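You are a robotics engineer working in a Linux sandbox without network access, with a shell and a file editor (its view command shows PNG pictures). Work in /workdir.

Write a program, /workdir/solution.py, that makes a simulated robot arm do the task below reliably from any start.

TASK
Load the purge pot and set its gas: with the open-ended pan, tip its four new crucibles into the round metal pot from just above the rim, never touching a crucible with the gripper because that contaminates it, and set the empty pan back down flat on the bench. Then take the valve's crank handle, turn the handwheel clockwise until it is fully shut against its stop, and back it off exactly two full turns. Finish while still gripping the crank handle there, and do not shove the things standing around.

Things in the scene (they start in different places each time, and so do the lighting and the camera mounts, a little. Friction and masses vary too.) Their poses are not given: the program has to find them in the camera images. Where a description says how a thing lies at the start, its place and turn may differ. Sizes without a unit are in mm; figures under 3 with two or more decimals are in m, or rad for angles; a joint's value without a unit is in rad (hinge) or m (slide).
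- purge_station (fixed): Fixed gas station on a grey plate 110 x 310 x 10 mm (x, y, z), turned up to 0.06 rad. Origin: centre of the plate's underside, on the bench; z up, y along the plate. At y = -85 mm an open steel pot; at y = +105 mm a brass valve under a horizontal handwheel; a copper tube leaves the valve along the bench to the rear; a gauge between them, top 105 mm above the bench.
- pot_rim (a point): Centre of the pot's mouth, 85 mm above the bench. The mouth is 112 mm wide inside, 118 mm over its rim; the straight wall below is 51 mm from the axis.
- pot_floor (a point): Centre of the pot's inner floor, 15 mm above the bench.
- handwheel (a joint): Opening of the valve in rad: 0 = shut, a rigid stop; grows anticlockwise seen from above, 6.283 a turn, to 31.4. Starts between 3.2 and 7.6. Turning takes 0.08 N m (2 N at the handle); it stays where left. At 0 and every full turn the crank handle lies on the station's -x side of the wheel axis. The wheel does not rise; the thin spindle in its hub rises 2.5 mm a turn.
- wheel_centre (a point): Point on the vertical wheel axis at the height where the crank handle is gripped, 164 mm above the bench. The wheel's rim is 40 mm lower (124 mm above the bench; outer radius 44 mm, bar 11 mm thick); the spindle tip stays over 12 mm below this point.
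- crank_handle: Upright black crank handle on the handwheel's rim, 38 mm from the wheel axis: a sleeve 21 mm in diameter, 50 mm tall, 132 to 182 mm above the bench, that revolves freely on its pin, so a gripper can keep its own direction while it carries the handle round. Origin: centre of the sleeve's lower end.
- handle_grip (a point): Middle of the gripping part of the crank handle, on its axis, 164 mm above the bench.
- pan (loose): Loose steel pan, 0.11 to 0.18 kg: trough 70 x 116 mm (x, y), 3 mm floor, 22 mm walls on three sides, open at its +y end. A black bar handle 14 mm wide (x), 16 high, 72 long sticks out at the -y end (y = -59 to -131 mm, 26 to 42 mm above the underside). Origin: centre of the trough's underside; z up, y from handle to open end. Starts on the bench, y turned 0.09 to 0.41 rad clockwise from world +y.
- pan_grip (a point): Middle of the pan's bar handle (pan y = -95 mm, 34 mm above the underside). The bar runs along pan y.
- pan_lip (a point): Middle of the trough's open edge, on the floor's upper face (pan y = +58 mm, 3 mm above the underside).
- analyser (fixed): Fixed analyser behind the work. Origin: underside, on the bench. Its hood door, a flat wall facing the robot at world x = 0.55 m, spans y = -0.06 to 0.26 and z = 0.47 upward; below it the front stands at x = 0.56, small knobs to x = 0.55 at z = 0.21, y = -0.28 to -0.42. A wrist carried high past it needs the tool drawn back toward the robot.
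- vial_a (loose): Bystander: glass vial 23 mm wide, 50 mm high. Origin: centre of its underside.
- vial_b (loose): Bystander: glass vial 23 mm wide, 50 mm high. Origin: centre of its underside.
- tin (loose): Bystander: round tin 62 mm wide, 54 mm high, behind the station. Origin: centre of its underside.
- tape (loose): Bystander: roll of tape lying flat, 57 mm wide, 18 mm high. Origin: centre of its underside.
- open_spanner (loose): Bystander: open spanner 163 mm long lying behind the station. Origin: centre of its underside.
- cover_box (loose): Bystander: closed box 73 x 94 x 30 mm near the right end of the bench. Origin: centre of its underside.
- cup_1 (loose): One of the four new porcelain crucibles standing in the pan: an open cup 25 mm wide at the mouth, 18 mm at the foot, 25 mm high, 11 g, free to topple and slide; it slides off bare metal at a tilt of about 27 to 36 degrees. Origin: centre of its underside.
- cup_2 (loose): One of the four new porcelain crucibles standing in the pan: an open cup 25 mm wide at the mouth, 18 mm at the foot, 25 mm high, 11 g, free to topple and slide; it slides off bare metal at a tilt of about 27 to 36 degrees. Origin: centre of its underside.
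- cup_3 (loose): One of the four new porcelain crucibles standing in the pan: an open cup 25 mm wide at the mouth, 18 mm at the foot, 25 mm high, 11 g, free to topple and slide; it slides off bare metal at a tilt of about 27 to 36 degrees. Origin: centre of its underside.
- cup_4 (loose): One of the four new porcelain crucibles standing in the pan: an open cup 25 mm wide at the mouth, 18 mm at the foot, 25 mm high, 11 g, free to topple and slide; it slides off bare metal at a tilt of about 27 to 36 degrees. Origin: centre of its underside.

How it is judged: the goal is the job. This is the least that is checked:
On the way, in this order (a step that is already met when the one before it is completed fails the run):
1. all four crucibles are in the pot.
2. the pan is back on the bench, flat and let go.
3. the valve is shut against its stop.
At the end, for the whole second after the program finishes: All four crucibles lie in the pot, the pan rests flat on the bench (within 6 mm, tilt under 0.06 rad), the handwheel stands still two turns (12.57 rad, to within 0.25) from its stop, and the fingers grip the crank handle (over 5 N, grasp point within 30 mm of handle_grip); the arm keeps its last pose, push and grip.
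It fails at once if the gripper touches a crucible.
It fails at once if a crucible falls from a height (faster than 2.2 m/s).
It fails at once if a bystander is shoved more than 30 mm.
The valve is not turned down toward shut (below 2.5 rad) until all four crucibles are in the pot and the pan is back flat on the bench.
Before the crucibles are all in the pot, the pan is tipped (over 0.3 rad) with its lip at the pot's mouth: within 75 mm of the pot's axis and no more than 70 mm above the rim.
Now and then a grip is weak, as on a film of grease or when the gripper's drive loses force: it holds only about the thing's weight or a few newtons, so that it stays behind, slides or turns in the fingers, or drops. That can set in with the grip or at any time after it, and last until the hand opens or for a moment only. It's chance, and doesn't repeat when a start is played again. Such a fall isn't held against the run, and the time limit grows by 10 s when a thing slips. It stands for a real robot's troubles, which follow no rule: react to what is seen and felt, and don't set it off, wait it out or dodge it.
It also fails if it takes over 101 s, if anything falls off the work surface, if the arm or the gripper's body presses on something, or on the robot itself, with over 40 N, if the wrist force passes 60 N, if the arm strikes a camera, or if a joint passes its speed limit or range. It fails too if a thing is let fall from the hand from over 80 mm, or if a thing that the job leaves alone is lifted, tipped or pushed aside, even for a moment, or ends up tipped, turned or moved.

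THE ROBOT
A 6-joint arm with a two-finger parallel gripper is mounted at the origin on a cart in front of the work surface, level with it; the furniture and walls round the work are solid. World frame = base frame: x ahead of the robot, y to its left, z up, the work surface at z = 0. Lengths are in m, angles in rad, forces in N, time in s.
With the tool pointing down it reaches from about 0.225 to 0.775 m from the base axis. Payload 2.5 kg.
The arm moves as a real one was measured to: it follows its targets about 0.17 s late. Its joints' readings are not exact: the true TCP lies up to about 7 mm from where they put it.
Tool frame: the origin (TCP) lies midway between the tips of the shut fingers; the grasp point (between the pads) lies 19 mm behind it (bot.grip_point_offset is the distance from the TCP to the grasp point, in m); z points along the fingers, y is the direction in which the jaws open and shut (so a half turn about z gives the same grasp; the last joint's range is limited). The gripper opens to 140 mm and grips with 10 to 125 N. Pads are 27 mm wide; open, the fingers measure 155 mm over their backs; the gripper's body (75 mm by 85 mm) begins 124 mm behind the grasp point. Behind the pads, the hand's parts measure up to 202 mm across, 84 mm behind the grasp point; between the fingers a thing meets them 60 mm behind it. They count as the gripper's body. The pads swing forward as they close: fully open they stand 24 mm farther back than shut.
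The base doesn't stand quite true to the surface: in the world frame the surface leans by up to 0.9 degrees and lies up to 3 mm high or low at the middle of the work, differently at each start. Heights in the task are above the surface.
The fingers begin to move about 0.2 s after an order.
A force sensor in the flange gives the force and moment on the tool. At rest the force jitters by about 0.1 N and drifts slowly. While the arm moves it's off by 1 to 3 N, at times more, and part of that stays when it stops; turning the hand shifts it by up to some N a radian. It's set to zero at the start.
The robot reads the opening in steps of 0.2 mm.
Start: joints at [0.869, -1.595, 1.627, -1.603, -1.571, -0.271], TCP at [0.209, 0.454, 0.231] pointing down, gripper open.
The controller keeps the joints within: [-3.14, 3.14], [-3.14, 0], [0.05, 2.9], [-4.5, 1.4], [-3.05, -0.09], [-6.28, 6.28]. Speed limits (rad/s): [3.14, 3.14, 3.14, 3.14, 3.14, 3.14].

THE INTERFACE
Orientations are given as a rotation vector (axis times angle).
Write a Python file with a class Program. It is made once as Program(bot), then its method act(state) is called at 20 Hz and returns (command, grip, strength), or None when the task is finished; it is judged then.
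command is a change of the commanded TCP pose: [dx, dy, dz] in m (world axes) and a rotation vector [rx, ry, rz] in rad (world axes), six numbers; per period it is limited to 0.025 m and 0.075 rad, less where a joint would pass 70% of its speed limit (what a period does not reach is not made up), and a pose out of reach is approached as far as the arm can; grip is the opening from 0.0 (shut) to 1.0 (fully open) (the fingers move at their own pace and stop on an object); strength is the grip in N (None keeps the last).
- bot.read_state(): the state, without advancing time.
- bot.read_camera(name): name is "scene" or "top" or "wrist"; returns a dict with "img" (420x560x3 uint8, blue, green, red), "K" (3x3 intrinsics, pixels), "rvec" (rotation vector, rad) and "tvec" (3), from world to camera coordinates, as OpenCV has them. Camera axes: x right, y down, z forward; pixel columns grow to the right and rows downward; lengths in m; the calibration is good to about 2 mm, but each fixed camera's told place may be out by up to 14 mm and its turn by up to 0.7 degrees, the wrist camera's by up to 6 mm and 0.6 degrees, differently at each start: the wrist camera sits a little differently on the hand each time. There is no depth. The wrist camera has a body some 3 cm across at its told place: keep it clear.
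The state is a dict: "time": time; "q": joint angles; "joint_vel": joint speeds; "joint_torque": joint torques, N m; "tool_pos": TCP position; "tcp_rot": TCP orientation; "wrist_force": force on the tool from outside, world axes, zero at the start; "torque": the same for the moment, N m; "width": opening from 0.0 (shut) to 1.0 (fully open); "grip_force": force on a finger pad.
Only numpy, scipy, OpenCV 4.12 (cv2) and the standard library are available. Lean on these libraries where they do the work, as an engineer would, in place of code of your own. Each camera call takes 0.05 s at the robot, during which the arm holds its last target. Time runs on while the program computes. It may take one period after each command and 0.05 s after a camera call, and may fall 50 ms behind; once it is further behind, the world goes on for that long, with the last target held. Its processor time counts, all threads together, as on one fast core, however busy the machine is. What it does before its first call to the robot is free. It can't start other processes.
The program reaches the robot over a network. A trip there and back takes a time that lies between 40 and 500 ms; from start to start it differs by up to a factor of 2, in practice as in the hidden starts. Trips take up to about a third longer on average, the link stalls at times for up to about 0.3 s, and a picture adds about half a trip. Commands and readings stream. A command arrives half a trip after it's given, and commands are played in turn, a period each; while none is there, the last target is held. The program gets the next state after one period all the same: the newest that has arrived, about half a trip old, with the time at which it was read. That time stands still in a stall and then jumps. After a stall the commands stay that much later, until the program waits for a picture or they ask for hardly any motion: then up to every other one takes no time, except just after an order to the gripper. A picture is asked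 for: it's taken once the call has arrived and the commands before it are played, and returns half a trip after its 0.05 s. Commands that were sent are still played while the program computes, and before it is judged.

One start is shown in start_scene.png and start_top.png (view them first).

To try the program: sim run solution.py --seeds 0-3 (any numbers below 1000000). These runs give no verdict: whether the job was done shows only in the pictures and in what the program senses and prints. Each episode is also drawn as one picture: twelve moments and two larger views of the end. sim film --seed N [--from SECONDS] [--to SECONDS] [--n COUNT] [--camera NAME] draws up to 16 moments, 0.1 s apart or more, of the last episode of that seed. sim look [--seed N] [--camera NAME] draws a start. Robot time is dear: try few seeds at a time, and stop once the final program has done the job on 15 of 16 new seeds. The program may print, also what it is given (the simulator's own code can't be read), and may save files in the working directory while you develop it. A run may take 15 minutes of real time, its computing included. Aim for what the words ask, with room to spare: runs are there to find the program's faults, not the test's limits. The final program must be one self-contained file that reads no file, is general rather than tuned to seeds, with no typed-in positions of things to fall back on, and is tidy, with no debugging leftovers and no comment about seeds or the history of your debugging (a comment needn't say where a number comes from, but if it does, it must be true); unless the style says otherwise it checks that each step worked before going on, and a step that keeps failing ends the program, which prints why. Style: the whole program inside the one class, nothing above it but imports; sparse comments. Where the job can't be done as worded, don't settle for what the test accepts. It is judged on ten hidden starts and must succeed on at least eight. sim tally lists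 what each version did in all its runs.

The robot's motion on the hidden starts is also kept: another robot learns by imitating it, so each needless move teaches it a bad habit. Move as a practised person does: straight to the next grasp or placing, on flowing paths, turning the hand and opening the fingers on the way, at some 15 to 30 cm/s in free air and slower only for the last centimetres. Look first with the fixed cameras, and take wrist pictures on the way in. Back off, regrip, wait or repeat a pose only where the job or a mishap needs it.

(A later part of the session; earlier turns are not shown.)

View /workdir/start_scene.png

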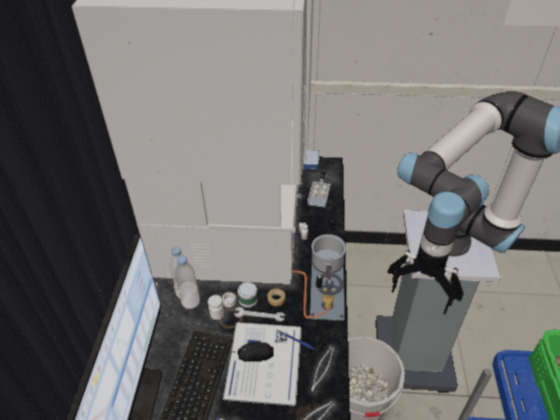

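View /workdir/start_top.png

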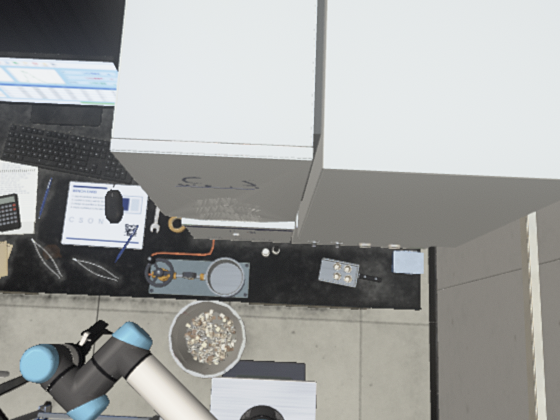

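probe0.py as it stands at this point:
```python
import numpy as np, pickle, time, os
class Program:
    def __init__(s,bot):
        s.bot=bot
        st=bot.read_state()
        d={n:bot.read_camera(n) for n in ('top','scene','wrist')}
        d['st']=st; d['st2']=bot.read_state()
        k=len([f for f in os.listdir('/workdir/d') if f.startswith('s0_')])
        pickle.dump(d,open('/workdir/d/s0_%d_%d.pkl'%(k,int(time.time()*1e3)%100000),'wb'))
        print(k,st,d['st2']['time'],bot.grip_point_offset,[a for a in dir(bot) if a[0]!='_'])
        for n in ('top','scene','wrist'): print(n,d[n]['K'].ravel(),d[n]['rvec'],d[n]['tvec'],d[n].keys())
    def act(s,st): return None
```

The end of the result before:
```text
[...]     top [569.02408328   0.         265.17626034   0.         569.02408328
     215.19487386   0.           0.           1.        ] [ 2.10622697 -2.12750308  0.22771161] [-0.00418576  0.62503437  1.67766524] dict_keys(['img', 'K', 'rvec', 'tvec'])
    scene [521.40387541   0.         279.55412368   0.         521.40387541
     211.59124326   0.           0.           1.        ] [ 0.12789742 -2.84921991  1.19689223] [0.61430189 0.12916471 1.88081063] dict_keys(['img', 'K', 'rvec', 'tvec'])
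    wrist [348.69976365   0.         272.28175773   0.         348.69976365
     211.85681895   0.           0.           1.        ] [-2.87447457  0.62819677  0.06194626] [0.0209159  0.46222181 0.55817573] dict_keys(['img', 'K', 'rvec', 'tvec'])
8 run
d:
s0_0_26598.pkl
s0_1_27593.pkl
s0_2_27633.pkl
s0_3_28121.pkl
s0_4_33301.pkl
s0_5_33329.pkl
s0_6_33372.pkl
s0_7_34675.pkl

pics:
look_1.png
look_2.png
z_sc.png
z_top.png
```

```bash
cd /workdir; cat > rect.py <<'E'
import numpy as np,cv2,pickle,glob
def rect(c,z,x0=.3,x1=.62,y0=-.6,y1=.4,res=.001):
    xs=np.arange(x1,x0,-res); ys=np.arange(y1,y0,-res)
    X,Y=np.meshgrid(xs,ys,indexing='ij')
    P=np.stack([X,Y,0*X+z],-1)@cv2.Rodrigues(c['rvec'])[0].T+c['tvec']
    u=P@c['K'].T; u=(u[...,:2]/u[...,2:]).astype(np.float32)
    return cv2.remap(c['img'],u[...,0],u[...,1],cv2.INTER_CUBIC)
if __name__=='__main__':
    D=[pickle.load(open(f,'rb')) for f in sorted(glob.glob('d/s0_*'))]
    ims=[rect(d['top'],.01) for d in D]
    cv2.imwrite('pics/a.png',np.vstack([np.hstack(ims[i:i+2]) for i in range(0,8,2)]))
    from scipy.spatial.transform import Rotation as Ro
    np.set_printoptions(precision=4,suppress=True)
    d=D[0]
    for n in ('top','scene','wrist'):
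        R=cv2.Rodrigues(d[n]['rvec'])[0]; print(n,-R.T@d[n]['tvec'])
    T=Ro.from_rotvec(d['st']['tcp_rot']).as_matrix(); print(T)
    print(T.T@(-R.T@d['wrist']['tvec']-d['st']['tool_pos'])); print(T.T@R.T)
E
python3 rect.py
```

View /workdir/pics/a.png

```text
top [0.3049 0.0233 1.7772]
scene [0.5369 1.3303 1.4012]
wrist [0.2162 0.5227 0.4535]
[[ 0.4176  0.9086  0.    ]
 [ 0.9086 -0.4176  0.    ]
 [ 0.      0.     -1.    ]]
[ 0.0652 -0.0219 -0.2223]
[[ 0.0006 -0.9795 -0.2016]
 [ 1.      0.0003  0.0015]
 [-0.0014 -0.2016  0.9795]]
```

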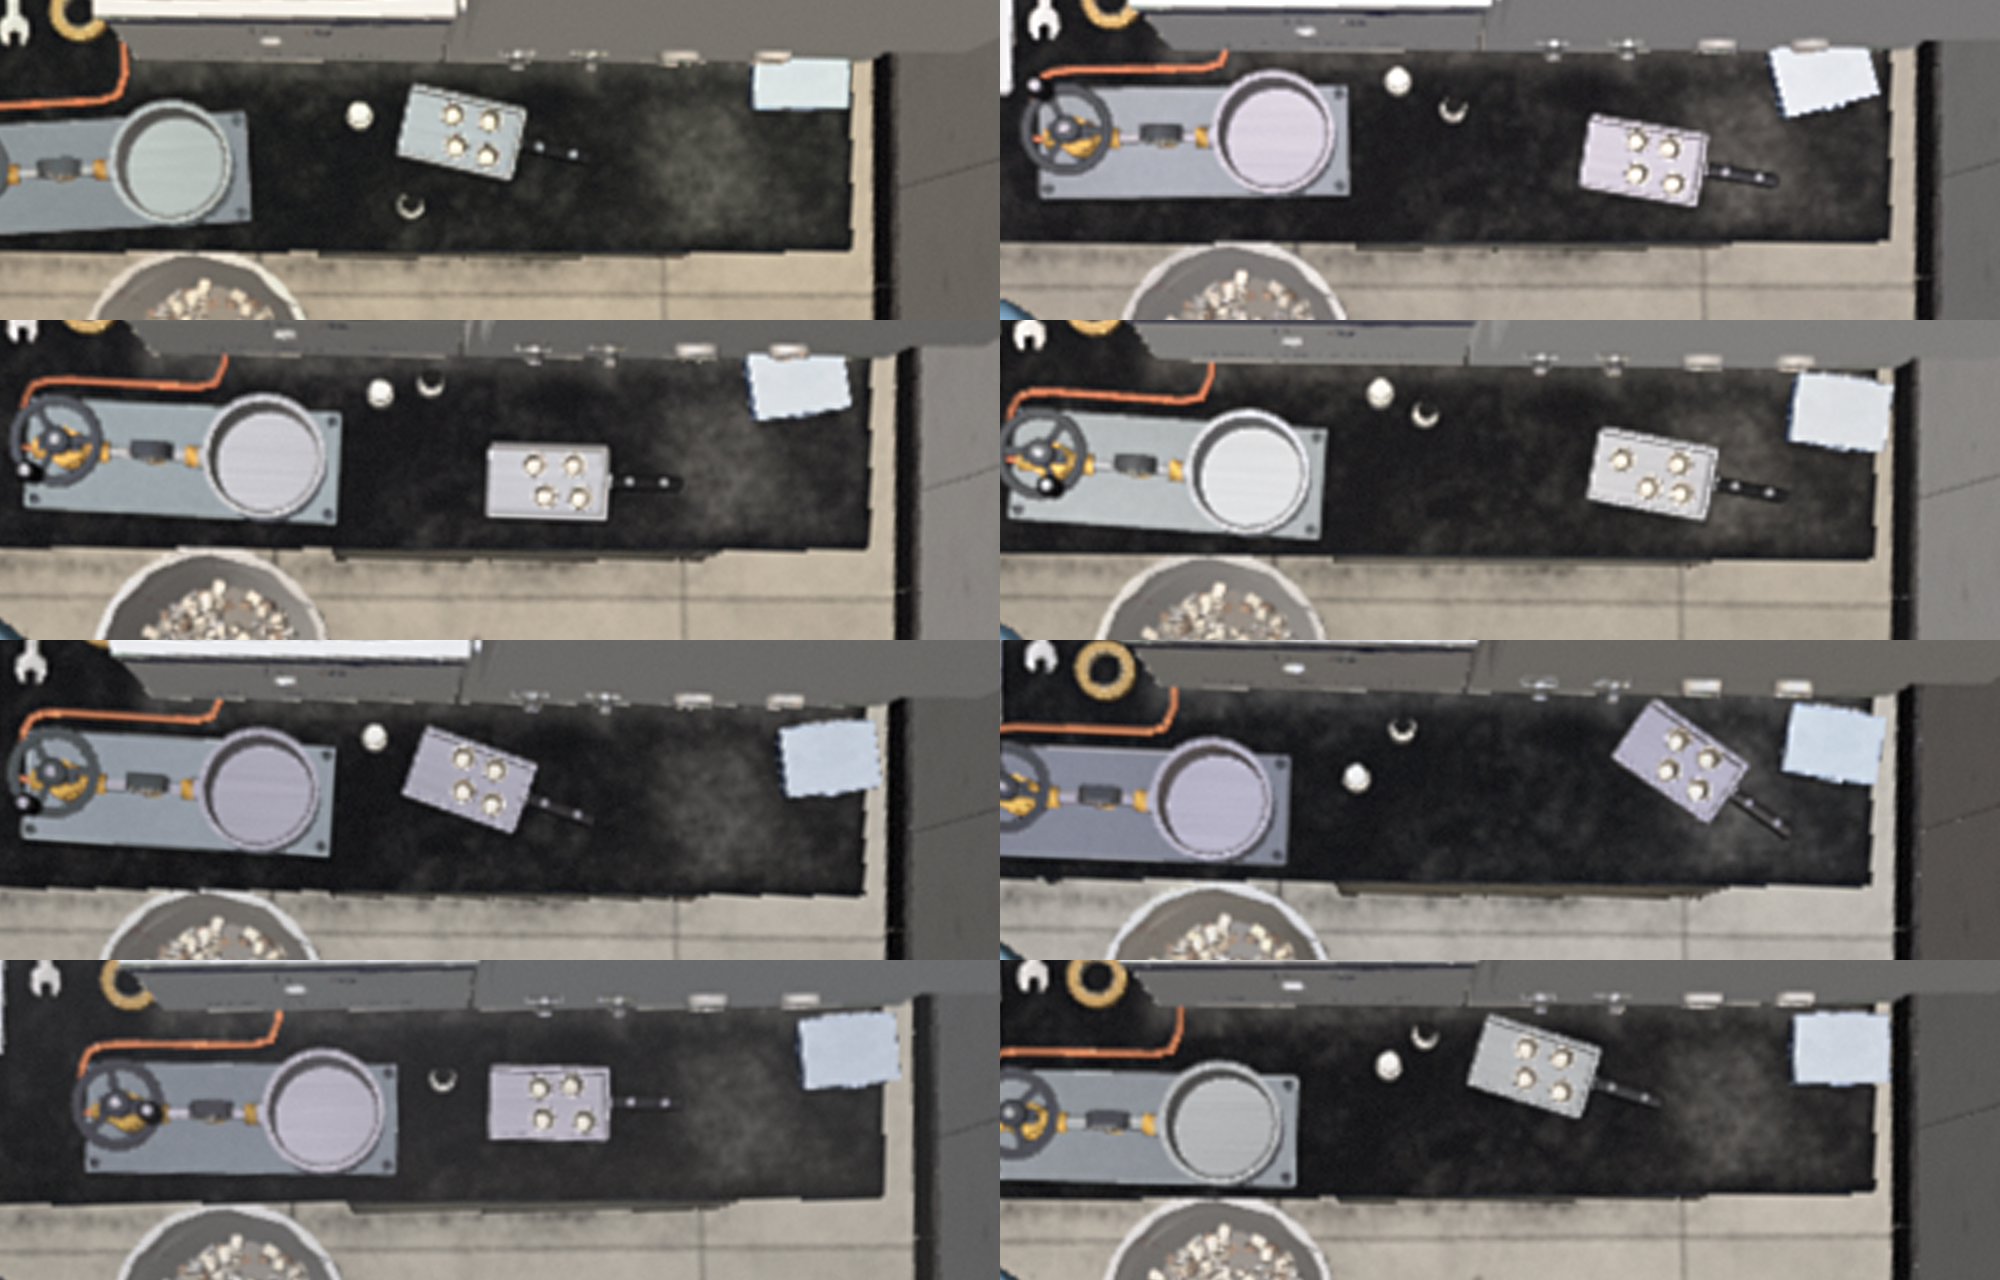

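```bash
cd /workdir; cat > kin.py <<'E'
import numpy as np
from scipy.spatial.transform import Rotation as Ro
from scipy.optimize import least_squares
np.set_printoptions(precision=3,suppress=True,linewidth=150)
d=[.1625,0,0,.1333,.0997,.0996];a=[0,-.425,-.3922,0,0,0];al=[np.pi/2,0,0,np.pi/2,-np.pi/2,0]
def fk(q):
    T=np.diag([-1.,-1,1,1]);o=[]
    for i in range(6):
        c,s,ca,sa=np.cos(q[i]),np.sin(q[i]),np.cos(al[i]),np.sin(al[i])
        T=T@np.array([[c,-s*ca,s*sa,a[i]*c],[s,c*ca,-c*sa,a[i]*s],[0,sa,ca,d[i]],[0,0,0,1]]);o.append(T)
    return o
q0=np.array([0.868692,-1.5945,1.627212,-1.6035,-1.5708,-0.27132])
T=fk(q0)[-1];R0=Ro.from_rotvec([2.64489,1.69531,0]).as_matrix()
off=T[:3,:3].T@(np.array([.2088,.45432,.2312])-T[:3,3]);Rt=T[:3,:3].T@R0
def ik(p,R):
    def f(q):
        T=fk(q)[-1];return np.r_[T[:3,3]+T[:3,:3]@off-p,Ro.from_matrix(T[:3,:3]@Rt@R.T).as_rotvec()*.3]
    return least_squares(f,q0).x
def tool(yaw,lean):
    return (Ro.from_euler('z',yaw)*Ro.from_euler('x',lean)).as_matrix()@np.array([[0,1,0],[1,0,0],[0,0,-1.]])
if __name__=='__main__':
    print(T,off,Rt)
    for n,p,R in [('pan',[.47,-.37,.018],tool(0,.6)),('pan',[.44,-.37,.018],tool(-.6,.6)),('pan',[.47,-.15,.018],tool(0,.6)),('pour',[.455,.02,.21],tool(-.3,-.27)),('pour',[.455,.15,.21],tool(-.3,-.27)),('crank',[.52,.26,.15],tool(-1.57,.45)),('crank',[.41,.26,.15],tool(-1.57,.45)),('crank',[.52,.26,.15],tool(-1.1,.45))]:
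        q=ik(np.array(p),R);o=fk(q);print(n,q,[t[:3,3] for t in o[2:]])
E
python3 kin.py; python3 -c "
import pickle,glob,cv2,numpy as np
D=[pickle.load(open(f,'rb')) for f in sorted(glob.glob('d/s0_*'))]
g=lambda a:(255*(a/255.)**.5).astype(np.uint8)
ims=[cv2.resize(g(np.hstack([d['wrist']['img'][215:325,110:220],d['wrist']['img'][215:325,395:505]])),None,fx=4,fy=4,interpolation=cv2.INTER_CUBIC) for d in D]
cv2.imwrite('pics/a.png',np.vstack([np.hstack(ims[i:i+2]) for i in range(0,8,2)]))"
```

View /workdir/pics/a.png

```text
[[ 0.909 -0.418 -0.     0.209]
 [-0.418 -0.909 -0.     0.454]
 [ 0.     0.    -1.     0.475]
 [ 0.     0.     0.     1.   ]] [-0.001 -0.     0.244] [[ 0.  1.  0.]
 [-1.  0. -0.]
 [-0. -0.  1.]]
pan [-3.834 -3.02   0.     1.041 -2.021 -5.499] [array([ 0.624, -0.518,  0.262]), array([ 0.539, -0.621,  0.262]), array([ 0.468, -0.562,  0.302]), array([ 0.469, -0.506,  0.219])]
pan [-1.228 -1.12   1.675 -1.744 -1.096 -2.292] [array([ 0.174, -0.488,  0.338]), array([ 0.3  , -0.443,  0.338]), array([ 0.331, -0.531,  0.301]), array([ 0.363, -0.484,  0.219])]
pan [-0.862 -1.211  1.785 -1.666 -1.194 -2.526] [array([ 0.312, -0.364,  0.347]), array([ 0.413, -0.277,  0.347]), array([ 0.471, -0.344,  0.301]), array([ 0.471, -0.288,  0.219])]
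pour [-0.055 -1.603  1.704 -1.605 -1.833 -1.317] [array([ 0.376, -0.021,  0.548]), array([0.383, 0.112, 0.548]), array([0.483, 0.107, 0.541]), array([0.475, 0.082, 0.445])]
pour [ 0.206 -1.497  1.579 -1.519 -1.806 -1.049] [array([0.413, 0.086, 0.554]), array([0.386, 0.217, 0.554]), array([0.483, 0.237, 0.541]), array([0.475, 0.212, 0.445])]
crank [ 0.311 -1.599  2.047 -2.45  -1.704  0.281] [array([0.325, 0.105, 0.417]), array([0.284, 0.231, 0.417]), array([0.37 , 0.259, 0.459]), array([0.414, 0.259, 0.369])]
crank [ 0.412 -1.831  2.236 -2.393 -1.745  0.374] [array([0.23 , 0.101, 0.419]), array([0.177, 0.223, 0.419]), array([0.26 , 0.259, 0.459]), array([0.304, 0.259, 0.369])]
crank [ 0.146 -1.651  2.095 -2.444 -1.431 -0.295] [array([0.317, 0.047, 0.418]), array([0.297, 0.178, 0.418]), array([0.387, 0.192, 0.459]), array([0.426, 0.211, 0.369])]
```

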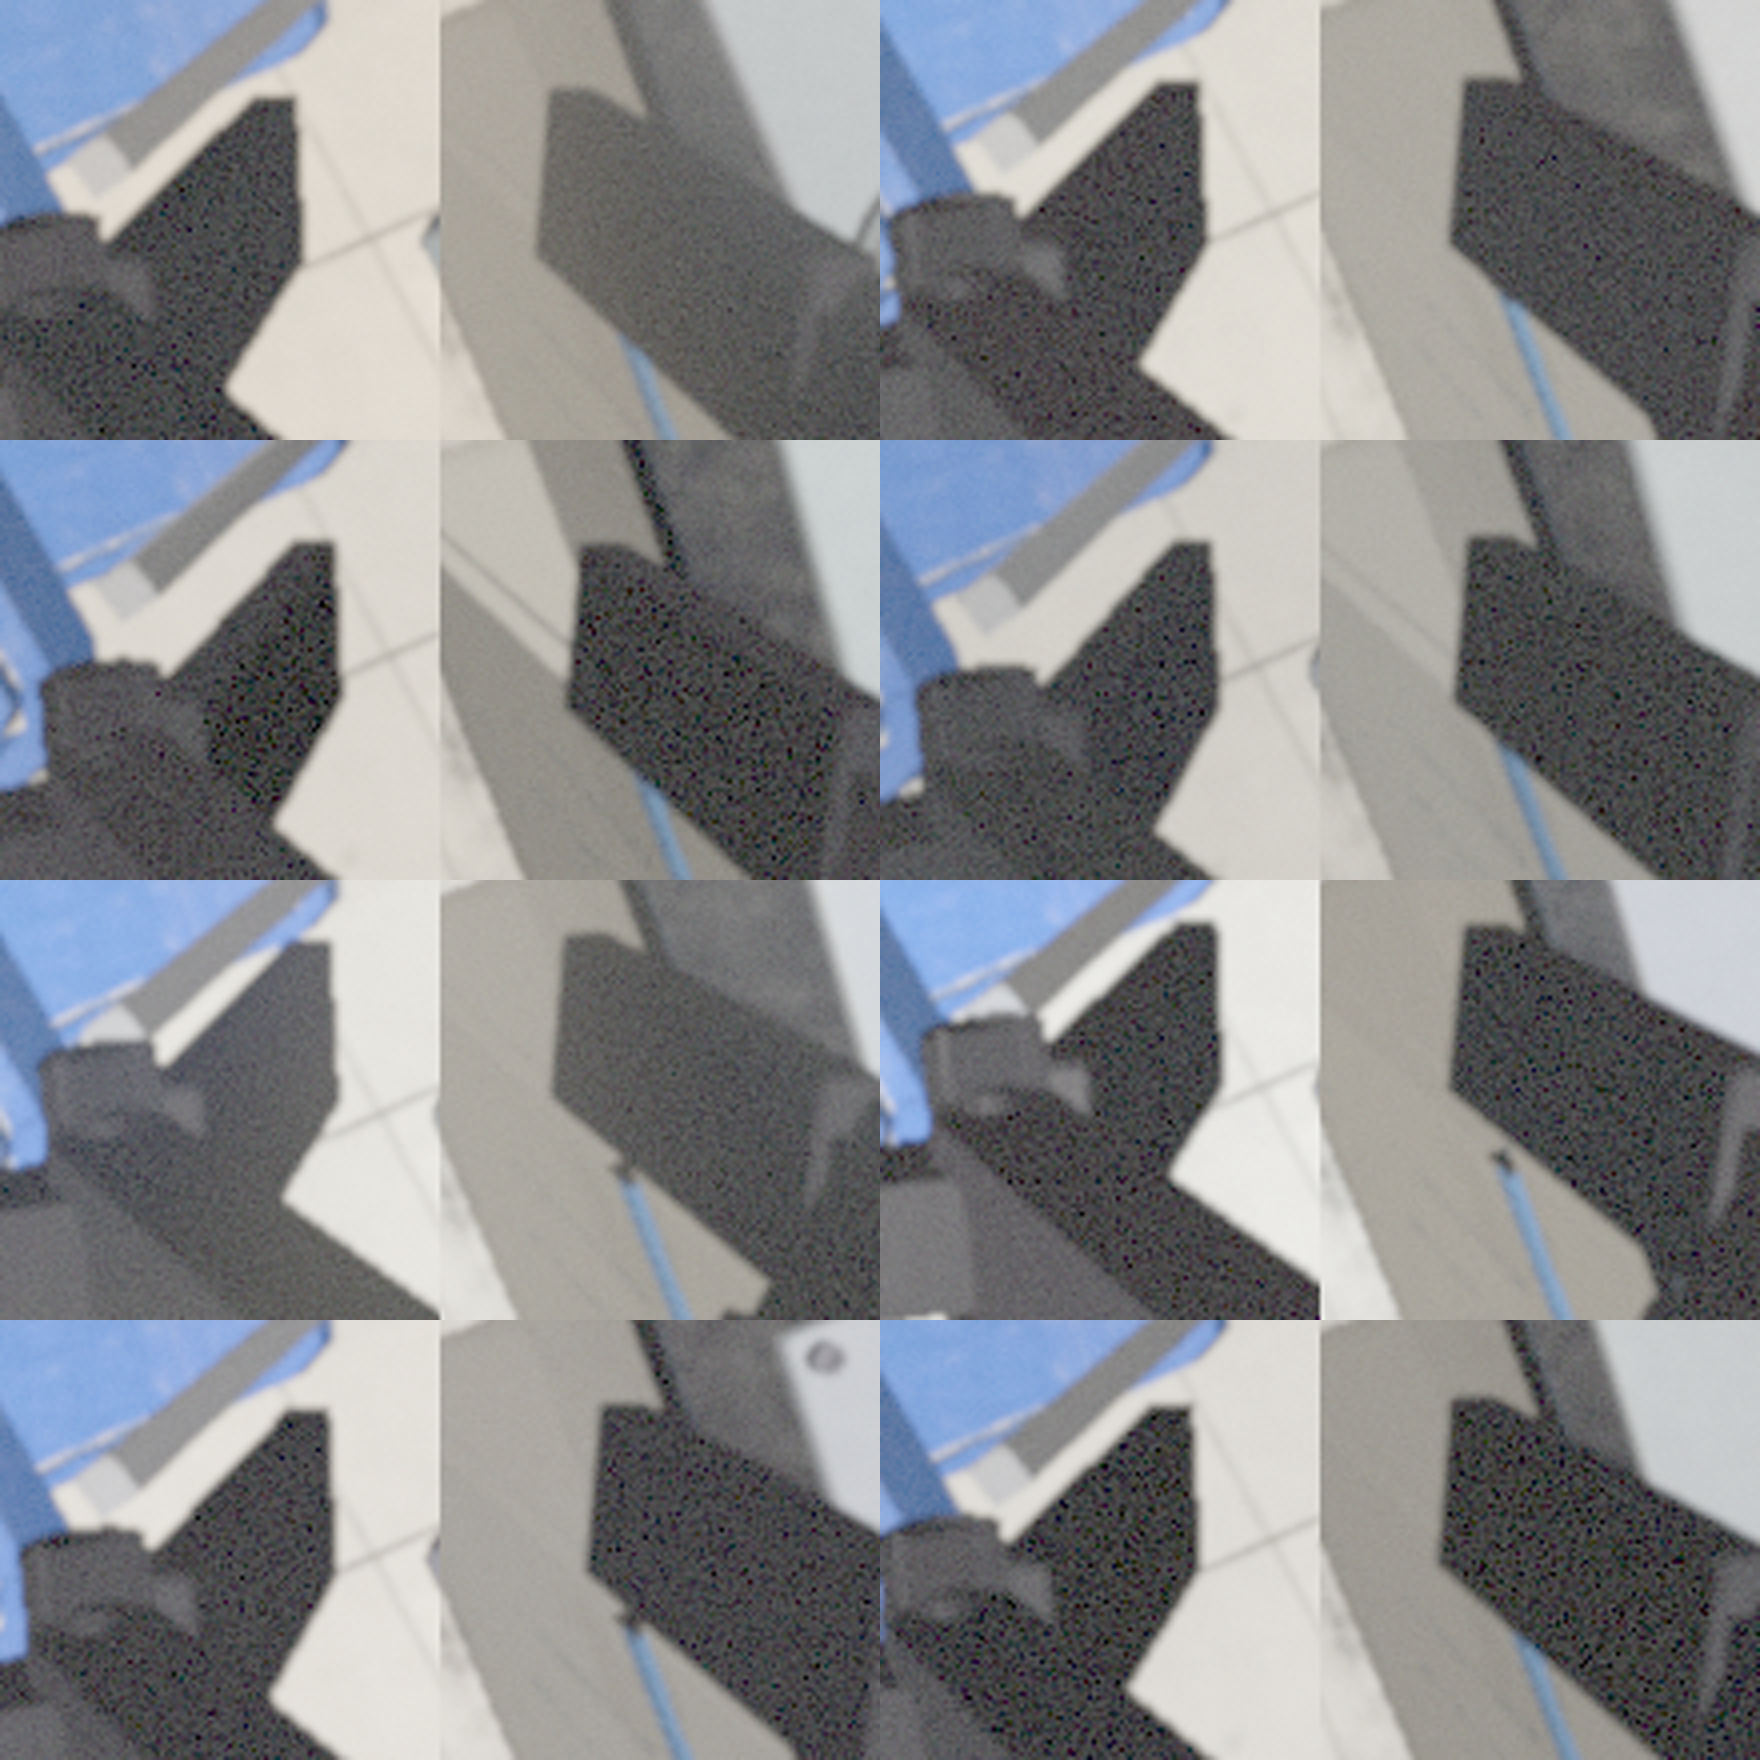

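```bash
cd /workdir; cat > vis0.py <<'E'
import numpy as np,cv2,pickle,glob,time
from scipy.spatial.transform import Rotation as Ro
from scipy.optimize import least_squares
from scipy.ndimage import gaussian_filter1d
np.set_printoptions(precision=4,suppress=True,linewidth=150)
class V:
    @staticmethod
    def view(shot):
        R=Ro.from_rotvec(shot['rvec']).as_matrix()
        return dict(img=shot['img'],K=shot['K'],R=R.T,p=-R.T@shot['tvec'],grey=np.sqrt(cv2.cvtColor(shot['img'],cv2.COLOR_BGR2GRAY).astype(np.float32)))
    @staticmethod
    def project(v,P):
        u=(P-v['p'])@v['R']@v['K'].T
        return u[...,:2]/u[...,2:]
    @staticmethod
    def sample(img,uv):
        uv=uv.astype(np.float32)
        return cv2.remap(img,uv[...,0],uv[...,1],cv2.INTER_LINEAR,borderMode=cv2.BORDER_REPLICATE)
    @staticmethod
    def line(a,b,n,bright):
        p=np.linspace(a,b,n)
        return np.stack([p,p+np.array(bright)*.1, p+(np.array(b)-a)/np.linalg.norm(np.array(b)-a)],1)/1000
    def fit(s,v,edges,place,x,reaches,prior=None):
        x0=np.array(x,float);x=x0
        for reach in reaches:
            uv=s.project(v,place(x,edges))
            t=uv[:,2]-uv[:,0]; n=np.c_[-t[:,1],t[:,0]]; n/=np.linalg.norm(n,axis=1)[:,None]
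            n*=np.sign(((uv[:,1]-uv[:,0])*n).sum(1))[:,None]
            d=np.arange(-reach-2,reach+2.1,.5)
            prof=s.sample(v['grey'],uv[:,:1]+d[None,:,None]*n[:,None])
            g=gaussian_filter1d(prof,1.5,axis=1,order=1)*2
            k=np.argmax((g*np.exp(-.5*(d/reach)**2))[:,3:-3],1)+3
            i=np.arange(len(k)); k+=np.argmax([g[i,k-1],g[i,k],g[i,k+1]],0)-1
            a,b,c=g[i,k-1],g[i,k],g[i,k+1]
            off=d[k]+.5*np.clip((a-c)/(2*np.minimum(a-2*b+c,-1e-6)),-1,1)
            ok=(b>.25)&(uv[:,0]>3).all(1)&(uv[:,0]<[556,416]).all(1)
            tgt=(uv[:,0]*n).sum(1)+off
            def res(x):
                r=((s.project(v,place(x,edges[ok,0]))*n[ok]).sum(1)-tgt[ok])
                return np.r_[r,(x-x0)/prior]
            sol=least_squares(res,x,loss='soft_l1' if reach>4 else 'cauchy',f_scale=.5,x_scale=prior,max_nfev=12)
            x=sol.x
        r=sol.fun[:ok.sum()]
        s.dbg=(uv[ok,0]+n[ok]*off[ok,None],r)
        return x,(abs(r)<1).sum()/len(edges)
def draw(v,pts,sc=4,col=(0,0,255),im=None):
    if im is None: im=cv2.resize((255*(v['img']/255.)**.6).astype(np.uint8),None,fx=sc,fy=sc,interpolation=cv2.INTER_CUBIC)
    for p in pts: cv2.circle(im,(int((p[0]+.5)*sc),int((p[1]+.5)*sc)),1,col,-1)
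    return im
if __name__=='__main__':
    s=V();D=[pickle.load(open(f,'rb')) for f in sorted(glob.glob('d/s0_*'))]
    ims=[]
    for d in D:
        v=s.view(d['wrist']);T=Ro.from_rotvec(d['st']['tcp_rot']).as_matrix()
        v['R']=T.T@v['R'];v['p']=T.T@(v['p']-d['st']['tool_pos'])
        E=np.concatenate([e for k in (-1,1) for e in (s.line([11,70*k,-24],[-11,70*k,-24],12,[0,-k,0]),s.line([13.5,71.5*k,-24],[13.5,75*k,-24],6,[1,0,0]),s.line([-13.5,70*k,-28],[-13.5,70*k,-60],10,[-1,0,0]))])
        c=v['p']
        place=lambda x,P:(P-c)@Ro.from_rotvec(x[3:]).as_matrix().T+c+x[:3]
        t=time.time();x,q=s.fit(v,E,place,np.zeros(6),(14,6,3,2),np.array([.004]*3+[.005]*3)*3)
        print(x,q,np.std(s.dbg[1]),time.time()-t, place(x,np.array([0,0,-.024])))
        im=draw(v,s.project(v,place(x,E[:,0])));im=draw(v,s.dbg[0],im=im,col=(0,255,0))
        ims.append(np.hstack([im[860:1300,440:880],im[860:1300,1580:2020]]))
    cv2.imwrite('pics/a.png',np.vstack([np.hstack(ims[i:i+2]) for i in range(0,4,2)]))
E
python3 vis0.py
```

View /workdir/pics/a.png

```text
[ 0.0057 -0.0056  0.0026 -0.005  -0.0532 -0.0105] 0.875 0.5478559036558833 0.017163515090942383 [-0.0045 -0.0039 -0.0252]
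[ 0.009   0.0001  0.0007  0.0006 -0.0562 -0.0042] 0.875 0.5862800450740038 0.013000965118408203 [-0.002   0.0002 -0.0273]
[ 0.0034 -0.0011  0.0036 -0.0115 -0.0493 -0.0012] 0.875 0.599125748341685 0.0121612548828125 [-0.0063  0.0013 -0.0241]
[ 0.0044  0.0021  0.0011  0.0035 -0.0486 -0.0054] 0.8928571428571429 0.5468072678043351 0.012852907180786133 [-0.0051  0.0018 -0.0262]
[ 0.0096 -0.0008  0.0077 -0.0027 -0.0518 -0.0088] 0.875 0.504367730910826 0.012380123138427734 [-0.0004  0.0003 -0.02  ]
[ 0.0133  0.0006  0.0054 -0.0062 -0.0559  0.001 ] 0.8035714285714286 0.6351063126668599 0.015009641647338867 [ 0.0023  0.0018 -0.0227]
[ 0.0086  0.0013 -0.001  -0.0012 -0.0577 -0.0062] 0.8571428571428571 0.7415370180034325 0.013915300369262695 [-0.0025  0.0019 -0.0291]
[ 0.0105 -0.0029  0.0026 -0.0053 -0.0678 -0.0095] 0.8392857142857143 0.6239384167931372 0.013347387313842773 [-0.0026 -0.0012 -0.0264]
```

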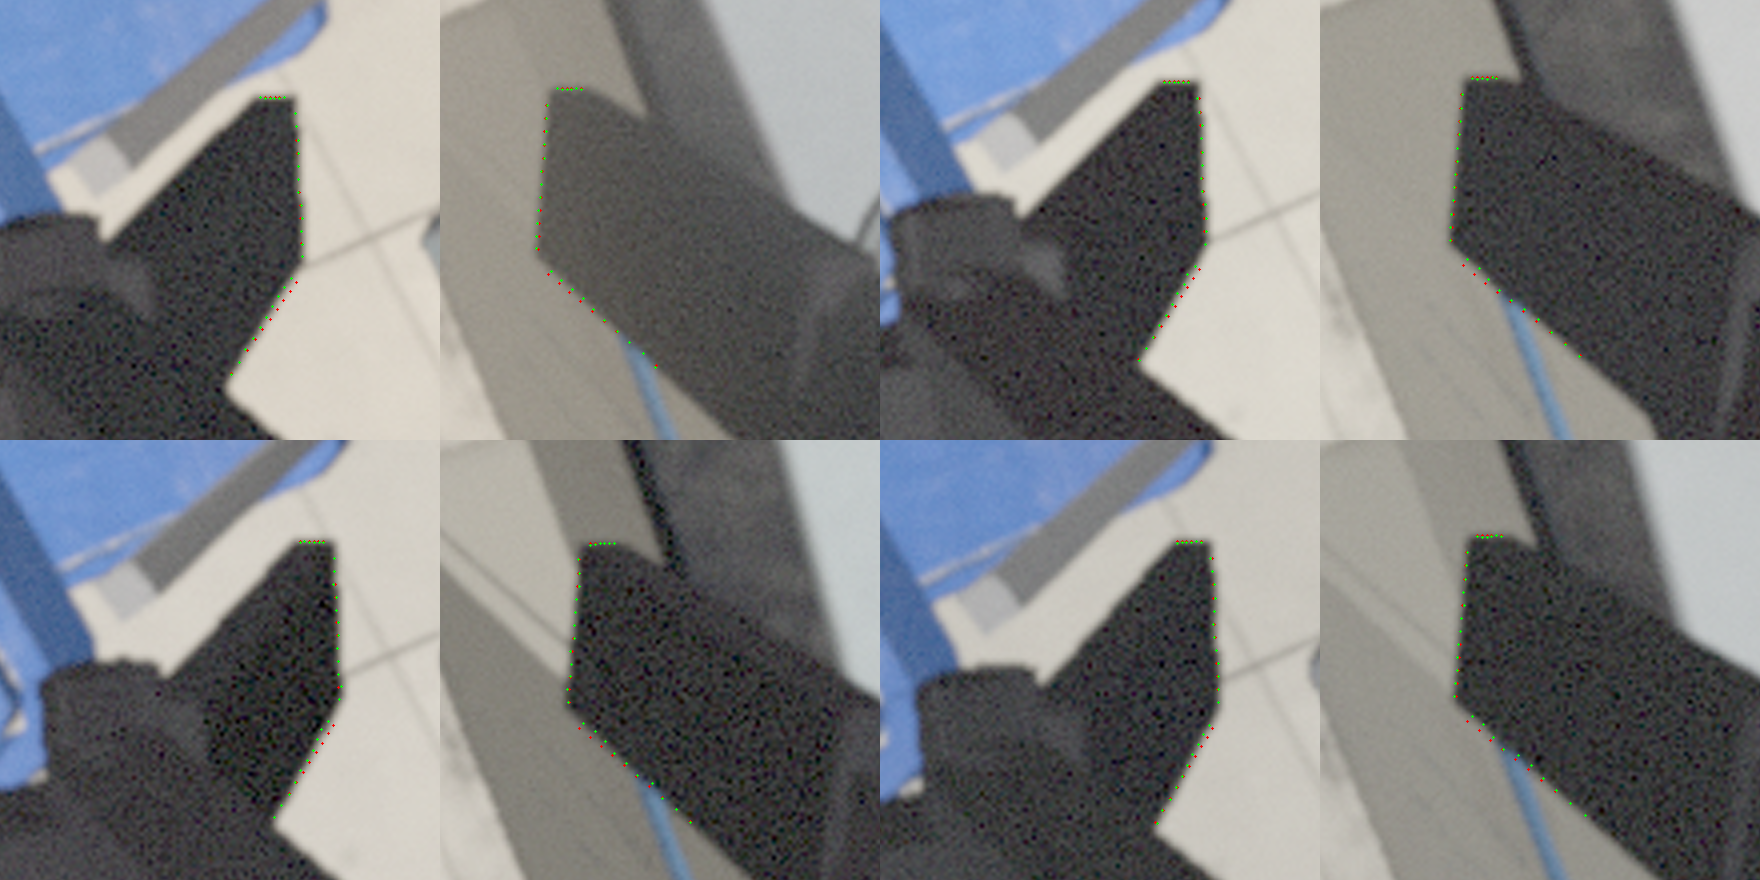

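```bash
cd /workdir; cat > t1.py <<'E'
from vis0 import *
s=V();D=[pickle.load(open(f,'rb')) for f in sorted(glob.glob('d/s0_*'))]
for w,w2 in [(13.5,13.5),(12,13.5),(11,13.5),(11,12.5),(10.5,13),(11.5,13.5),(11.5,14.5),(11,14.5),(12,14.5),(12.5,15)]:
    X=[]
    for d in D:
        v=s.view(d['wrist']);T=Ro.from_rotvec(d['st']['tcp_rot']).as_matrix()
        v['R']=T.T@v['R'];v['p']=T.T@(v['p']-d['st']['tool_pos'])
        E=np.concatenate([e for k in (-1,1) for e in (s.line([9,70*k,-24],[-9,70*k,-24],12,[0,-k,0]),s.line([w,71.5*k,-24],[w,75*k,-24],6,[1,0,0]),s.line([-w-(w2-w)/9,70*k,-28],[-w2,70*k,-60],10,[-1,0,0]))])
        c=v['p']
        place=lambda x,P:(P-c)@Ro.from_rotvec(x[3:]).as_matrix().T+c+x[:3]
        x,q=s.fit(v,E,place,np.zeros(6),(14,6,3,2),np.array([.004]*3+[.005]*3)*3)
        X.append(np.r_[x,q,np.std(s.dbg[1]),place(x,np.array([0,0,-.024]))])
    print(w,w2,np.mean(X,0))
print(np.std(X,0))
E
python3 t1.py
```

```text
13.5 13.5 [ 0.0082 -0.0009  0.003  -0.0041 -0.0561 -0.0058  0.8638  0.599  -0.0026  0.0003 -0.0251]
12 13.5 [-0.0013 -0.0006 -0.0008 -0.003   0.0001 -0.0054  0.9308  0.437  -0.0012  0.0003 -0.0248]
11 13.5 [-0.0072 -0.0001 -0.003  -0.0008  0.0354 -0.0051  0.8013  0.9229 -0.0001  0.0004 -0.0248]
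11 12.5 [-0.0132 -0.0002 -0.0046 -0.0013  0.0655 -0.0053  0.8013  0.9456  0.      0.0004 -0.0248]
10.5 13 [-0.013   0.     -0.0047 -0.0005  0.0668 -0.0051  0.7723  0.9867  0.0005  0.0004 -0.0248]
11.5 13.5 [-0.0039 -0.0002 -0.0018 -0.0015  0.0159 -0.0051  0.846   0.725  -0.0006  0.0004 -0.0248]
11.5 14.5 [-0.0003 -0.0003 -0.0007 -0.0014 -0.0022 -0.0052  0.8482  0.7051 -0.0006  0.0004 -0.0249]
11 14.5 [-0.0015  0.0001 -0.0013 -0.0001  0.0061 -0.0049  0.808   0.8819 -0.0001  0.0004 -0.0249]
12 14.5 [ 0.003  -0.0007  0.0007 -0.0033 -0.022  -0.0055  0.942   0.4317 -0.0012  0.0003 -0.0249]
12.5 15 [ 0.0102 -0.0007  0.0035 -0.0033 -0.0619 -0.005   0.9866  0.2901 -0.0018  0.0003 -0.025 ]
[0.0031 0.0027 0.0025 0.0048 0.0051 0.0041 0.0118 0.0304 0.0026 0.0019 0.0026]
```

```bash
cd /workdir; cat > solution.py <<'E'
import cv2
import numpy as np
from scipy.interpolate import BSpline
from scipy.ndimage import gaussian_filter1d
from scipy.optimize import least_squares
from scipy.spatial.transform import Rotation


class Program:
    DT = 0.05
    DOWN = Rotation.from_matrix([[0, 1, 0], [1, 0, 0], [0, 0, -1]])
    PAN_LEAN = 0.6
    CRANK_LEAN = 0.4

    def __init__(self, bot):
        self.bot = bot
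        self.state = bot.read_state()
        self.tcp = np.array(self.state["tool_pos"])
        self.rot = Rotation.from_rotvec(self.state["tcp_rot"])
        ahead = self.rot.apply([1, 0, 0])
        self.pose = np.r_[self.tcp + self.rot.apply([0, 0, -bot.grip_point_offset]), np.arctan2(-ahead[0], ahead[1]), 0]
        self.opening, self.strength = 1.0, 40.0
        self.steps = self.job()

    def act(self, state):
        self.state = state
        pose = next(self.steps, None)
        if pose is None:
            return None
        self.pose = np.array(pose)
        rot = self.turn(*pose[3:]) * self.DOWN
        tcp = pose[:3] + rot.apply([0, 0, self.bot.grip_point_offset])
        command = np.r_[tcp - self.tcp, (rot * self.rot.inv()).as_rotvec()]
        self.tcp, self.rot = tcp, rot
        return command, self.opening, self.strength

    @staticmethod
    def turn(yaw, pitch=0.0):
        return Rotation.from_euler("ZX", [yaw, pitch])

    def place(self, pose, points):
        return np.asarray(points) @ self.turn(*pose[3:]).as_matrix().T + pose[:3]

    def plan(self, points, speed=0.28, accel=0.6, land=0.0):
        points = np.array([self.pose, *points])
        k = min(2, len(points) - 1)
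        knots = np.r_[[0] * k, np.linspace(0, 1, len(points) - k + 1), [1] * k]
        path = BSpline(knots, points, k)(np.linspace(0, 1, 300))
        ds = np.linalg.norm(np.diff(path, axis=0) * [1, 1, 1, 0.2, 0.2], axis=1) + 1e-9
        s = np.r_[0, np.cumsum(ds)]
        left = s[-1] - s
        v = np.minimum(speed, np.sqrt(2 * accel * np.minimum(s, left)))
        if land:
            v = np.minimum(v, np.sqrt(0.04 ** 2 + 2 * accel * np.maximum(left - land, 0)))
        t = np.r_[0, np.cumsum(2 * ds / (v[1:] + v[:-1]))]
        ticks = np.linspace(0, t[-1], int(t[-1] / self.DT) + 2)[1:]
        return np.column_stack([np.interp(ticks, t, column) for column in path.T])

    def hold(self, seconds):
        for _ in range(round(seconds / self.DT)):
            yield self.pose

    def look(self, name):
        shot = self.bot.read_camera(name)
        R = Rotation.from_rotvec(shot["rvec"]).as_matrix().T
        grey = np.sqrt(cv2.cvtColor(shot["img"], cv2.COLOR_BGR2GRAY).astype(np.float32))
        return dict(img=shot["img"], grey=grey, K=shot["K"], R=R, p=-R @ shot["tvec"])

    @staticmethod
    def project(view, points):
        u = (points - view["p"]) @ view["R"] @ view["K"].T
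        return u[..., :2] / u[..., 2:]

    @staticmethod
    def sample(image, uv):
        uv = uv.astype(np.float32)
        return cv2.remap(image, uv[..., 0], uv[..., 1], cv2.INTER_LINEAR, borderMode=cv2.BORDER_REPLICATE)

    @staticmethod
    def grid(xs, ys, z=0.0):
        return np.stack(np.broadcast_arrays(xs[:, None], ys[None], z), -1)

    def search(self, view, shape, half, z, yaws):
        step = 0.003
        xs, ys = (np.arange(-n, n + 1) * step for n in np.round(np.array(half) / step))
        template = shape(*np.meshgrid(xs, ys, indexing="ij")).astype(np.float32)
        area = self.grid(np.arange(-0.24, 0.24, step), np.arange(-0.65, 0.65, step))
        best = (-1, None)
        for yaw in yaws:
            points = self.place([0.46, 0, z, yaw], area)
            score = cv2.matchTemplate(self.sample(view["grey"], self.project(view, points)), template, cv2.TM_CCOEFF_NORMED)
            _, peak, _, (j, i) = cv2.minMaxLoc(score)
            if peak > best[0]:
                best = peak, np.r_[points[i + len(xs) // 2, j + len(ys) // 2][:2], 0, yaw]
        return best

    def survey(self, top):
        def pan(x, y):
            return (abs(x) < 0.036) & (abs(y) < 0.059)

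        def pot(x, y):
            plate = (abs(x) < 0.057) & (y > -0.064)
            return np.where(np.hypot(x, y) < 0.059, 1, 0.65 * plate)

        a, pan_pose = self.search(top, pan, (0.048, 0.072), 0.012, np.arange(-0.8, 0.25, 0.1))
        b, pot_pose = self.search(top, pot, (0.066, 0.09), 0.085, [-0.05, 0, 0.05])
        print(a, b)
        return pan_pose, pot_pose

    def job(self):
        self.look("wrist")
        pan, pot = self.survey(self.look("top"))
        print(pan, pot)
        self.opening = 0.36
        yield from self.plan([np.r_[self.place(pan, [0, -0.11, 0.105]), pan[3], self.PAN_LEAN]])
        self.look("wrist")
        yield from self.hold(0.5)
        self.look("wrist")
        pot[3] = -0.3
        yield from self.plan([np.r_[self.place(pot, [0, -0.18, 0.15]), pot[3], self.PAN_LEAN]])
        self.look("wrist")
        w = pot[:3] + [0, 0.19, 0]
        yield from self.plan([np.r_[pot[:3] + [-0.08, 0, 0.27], -0.8, 0.5], np.r_[w + [-0.04, 0, 0.25], -1.4, self.CRANK_LEAN]])
        self.look("wrist")
        yield from self.hold(0.5)
        self.look("wrist")
E
cat > t2.py <<'E'
import pickle,glob,numpy as np,time
from solution import Program
np.set_printoptions(precision=3,suppress=True)
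for f in sorted(glob.glob('d/s0_*')):
    d=pickle.load(open(f,'rb'))
    class B:
        grip_point_offset=.0188
        def read_state(s):return d['st']
        def read_camera(s,n):return d[n]
    p=Program(B());t=time.process_time();print(p.survey(p.look('top')),time.process_time()-t)
E
python3 t2.py
cat > mkdev.py <<'E'
import sys
s=open('solution.py').read().replace('class Program:','class Base:').replace('Program.','Base.')
s+='''

import pickle,time,os
np.set_printoptions(precision=4,suppress=True,linewidth=200)
class Spy:
    def __init__(s,bot,log): s.b=bot;s.log=log;s.grip_point_offset=bot.grip_point_offset
    def read_state(s): return s.b.read_state()
    def read_camera(s,n):
        c=s.b.read_camera(n);s.log['pics'].append(dict(c,name=n,i=len(s.log['st']),after=s.b.read_state()));return c
class Program(Base):
    def __init__(s,bot):
        s.log=dict(pics=[],st=[],cmd=[]);s.fn='/workdir/d/%s_%d.pkl'%(TAG,int(time.time()*1e3)%10**8);print(s.fn)
        Base.__init__(s,Spy(bot,s.log))
    def act(s,st):
        try: r=Base.act(s,st)
        except Exception:
            pickle.dump(s.log,open(s.fn,'wb'));raise
        s.log['st'].append(st);s.log['cmd'].append(np.r_[s.pose,s.tcp,s.opening,s.strength])
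        if r is None or len(s.log['st'])%40==0: pickle.dump(s.log,open(s.fn,'wb'))
        return r
TAG=%r
'''.replace('%r',repr(sys.argv[1]))
if len(sys.argv)>2: s+=open(sys.argv[2]).read()
open('dev.py','w').write(s)
E
```

```text
0.9185773134231567 0.8691643476486206
(array([ 0.488, -0.06 ,  0.   , -0.2  ]), array([0.447, 0.208, 0.   , 0.05 ])) 0.0534842900000001
0.9008532762527466 0.8468160629272461
(array([ 0.46 , -0.244,  0.   , -0.2  ]), array([0.472, 0.112, 0.   , 0.   ])) 0.0535951400000001
0.9118324518203735 0.8649033904075623
(array([ 0.457, -0.146,  0.   , -0.   ]), array([ 0.469,  0.121,  0.   , -0.05 ])) 0.0543433499999999
0.8862936496734619 0.8743970990180969
(array([ 0.467, -0.251,  0.   , -0.2  ]), array([ 0.455,  0.136,  0.   , -0.05 ])) 0.05303927999999991
0.9128177165985107 0.8490322232246399
(array([ 0.48 , -0.068,  0.   , -0.3  ]), array([ 0.458,  0.13 ,  0.   , -0.05 ])) 0.05059436000000006
0.8822618126869202 0.872005820274353
(array([ 0.498, -0.279,  0.   , -0.6  ]), array([0.448, 0.169, 0.   , 0.   ])) 0.05100758999999999
0.9087069034576416 0.8729100823402405
(array([ 0.478, -0.149,  0.   , -0.   ]), array([0.46 , 0.067, 0.   , 0.05 ])) 0.05454094999999981
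0.9027205109596252 0.8701568245887756
(array([ 0.513, -0.135,  0.   , -0.3  ]), array([0.445, 0.163, 0.   , 0.   ])) 0.050232480000000024
```

```bash
cd /workdir; python3 mkdev.py p1; sim run dev.py --seeds 0-2; cat > show.py <<'E'
import sys,pickle,glob,cv2,numpy as np
rows=[]
for f in sorted(glob.glob('d/'+sys.argv[1]+'*')):
    L=pickle.load(open(f,'rb'));ims=[p['img'] for p in L['pics'] if p['name']=='wrist'][1:]
    if len(sys.argv)>2: ims=[ims[int(i)] for i in sys.argv[2].split(',') if int(i)<len(ims)]
    rows.append(np.hstack(ims))
w=max(r.shape[1] for r in rows)
cv2.imwrite('pics/a.png',np.vstack([np.pad(r,((0,0),(0,w-r.shape[1]),(0,0))) for r in rows]))
E
python3 show.py p1 0,2,3
```

View /workdir/pics/a.png

```text
seed 0: ran (11.57 s, 0.05 s of it while the program computed)
  peaks (forces smoothed over 0.04 s; joint_speed as a share of its limit): {'wrist_N': 0.96, 'joint_speed': 0.63}
  printed:
    /workdir/d/p1_19548398.pkl
    0.8862033486366272 0.8743170499801636
    [ 0.4672 -0.2514  0.     -0.2   ] [ 0.4548  0.1364  0.     -0.05  ]
seed 1: ran (10.57 s, 0.06 s of it while the program computed)
  peaks (forces smoothed over 0.04 s; joint_speed as a share of its limit): {'wrist_N': 0.95, 'joint_speed': 0.61}
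  printed:
    /workdir/d/p1_19548403.pkl
    0.918371856212616 0.8691819906234741
    [ 0.4877 -0.0597  0.     -0.2   ] [0.4466 0.2076 0.     0.05  ]
seed 2: ran (10.73 s, 0.07 s of it while the program computed)
  peaks (forces smoothed over 0.04 s; joint_speed as a share of its limit): {'wrist_N': 0.96, 'joint_speed': 0.61}
  printed:
    /workdir/d/p1_19548330.pkl
    0.9117209911346436 0.8651102185249329
    [ 0.457 -0.146  0.    -0.   ] [ 0.469   0.1207  0.     -0.05  ]
seed 0 drawn, picture: /workdir/pics/film_11_0.png
seed 1 drawn, picture: /workdir/pics/film_11_1.png
seed 2 drawn, picture: /workdir/pics/film_11_2.png
3 run
```

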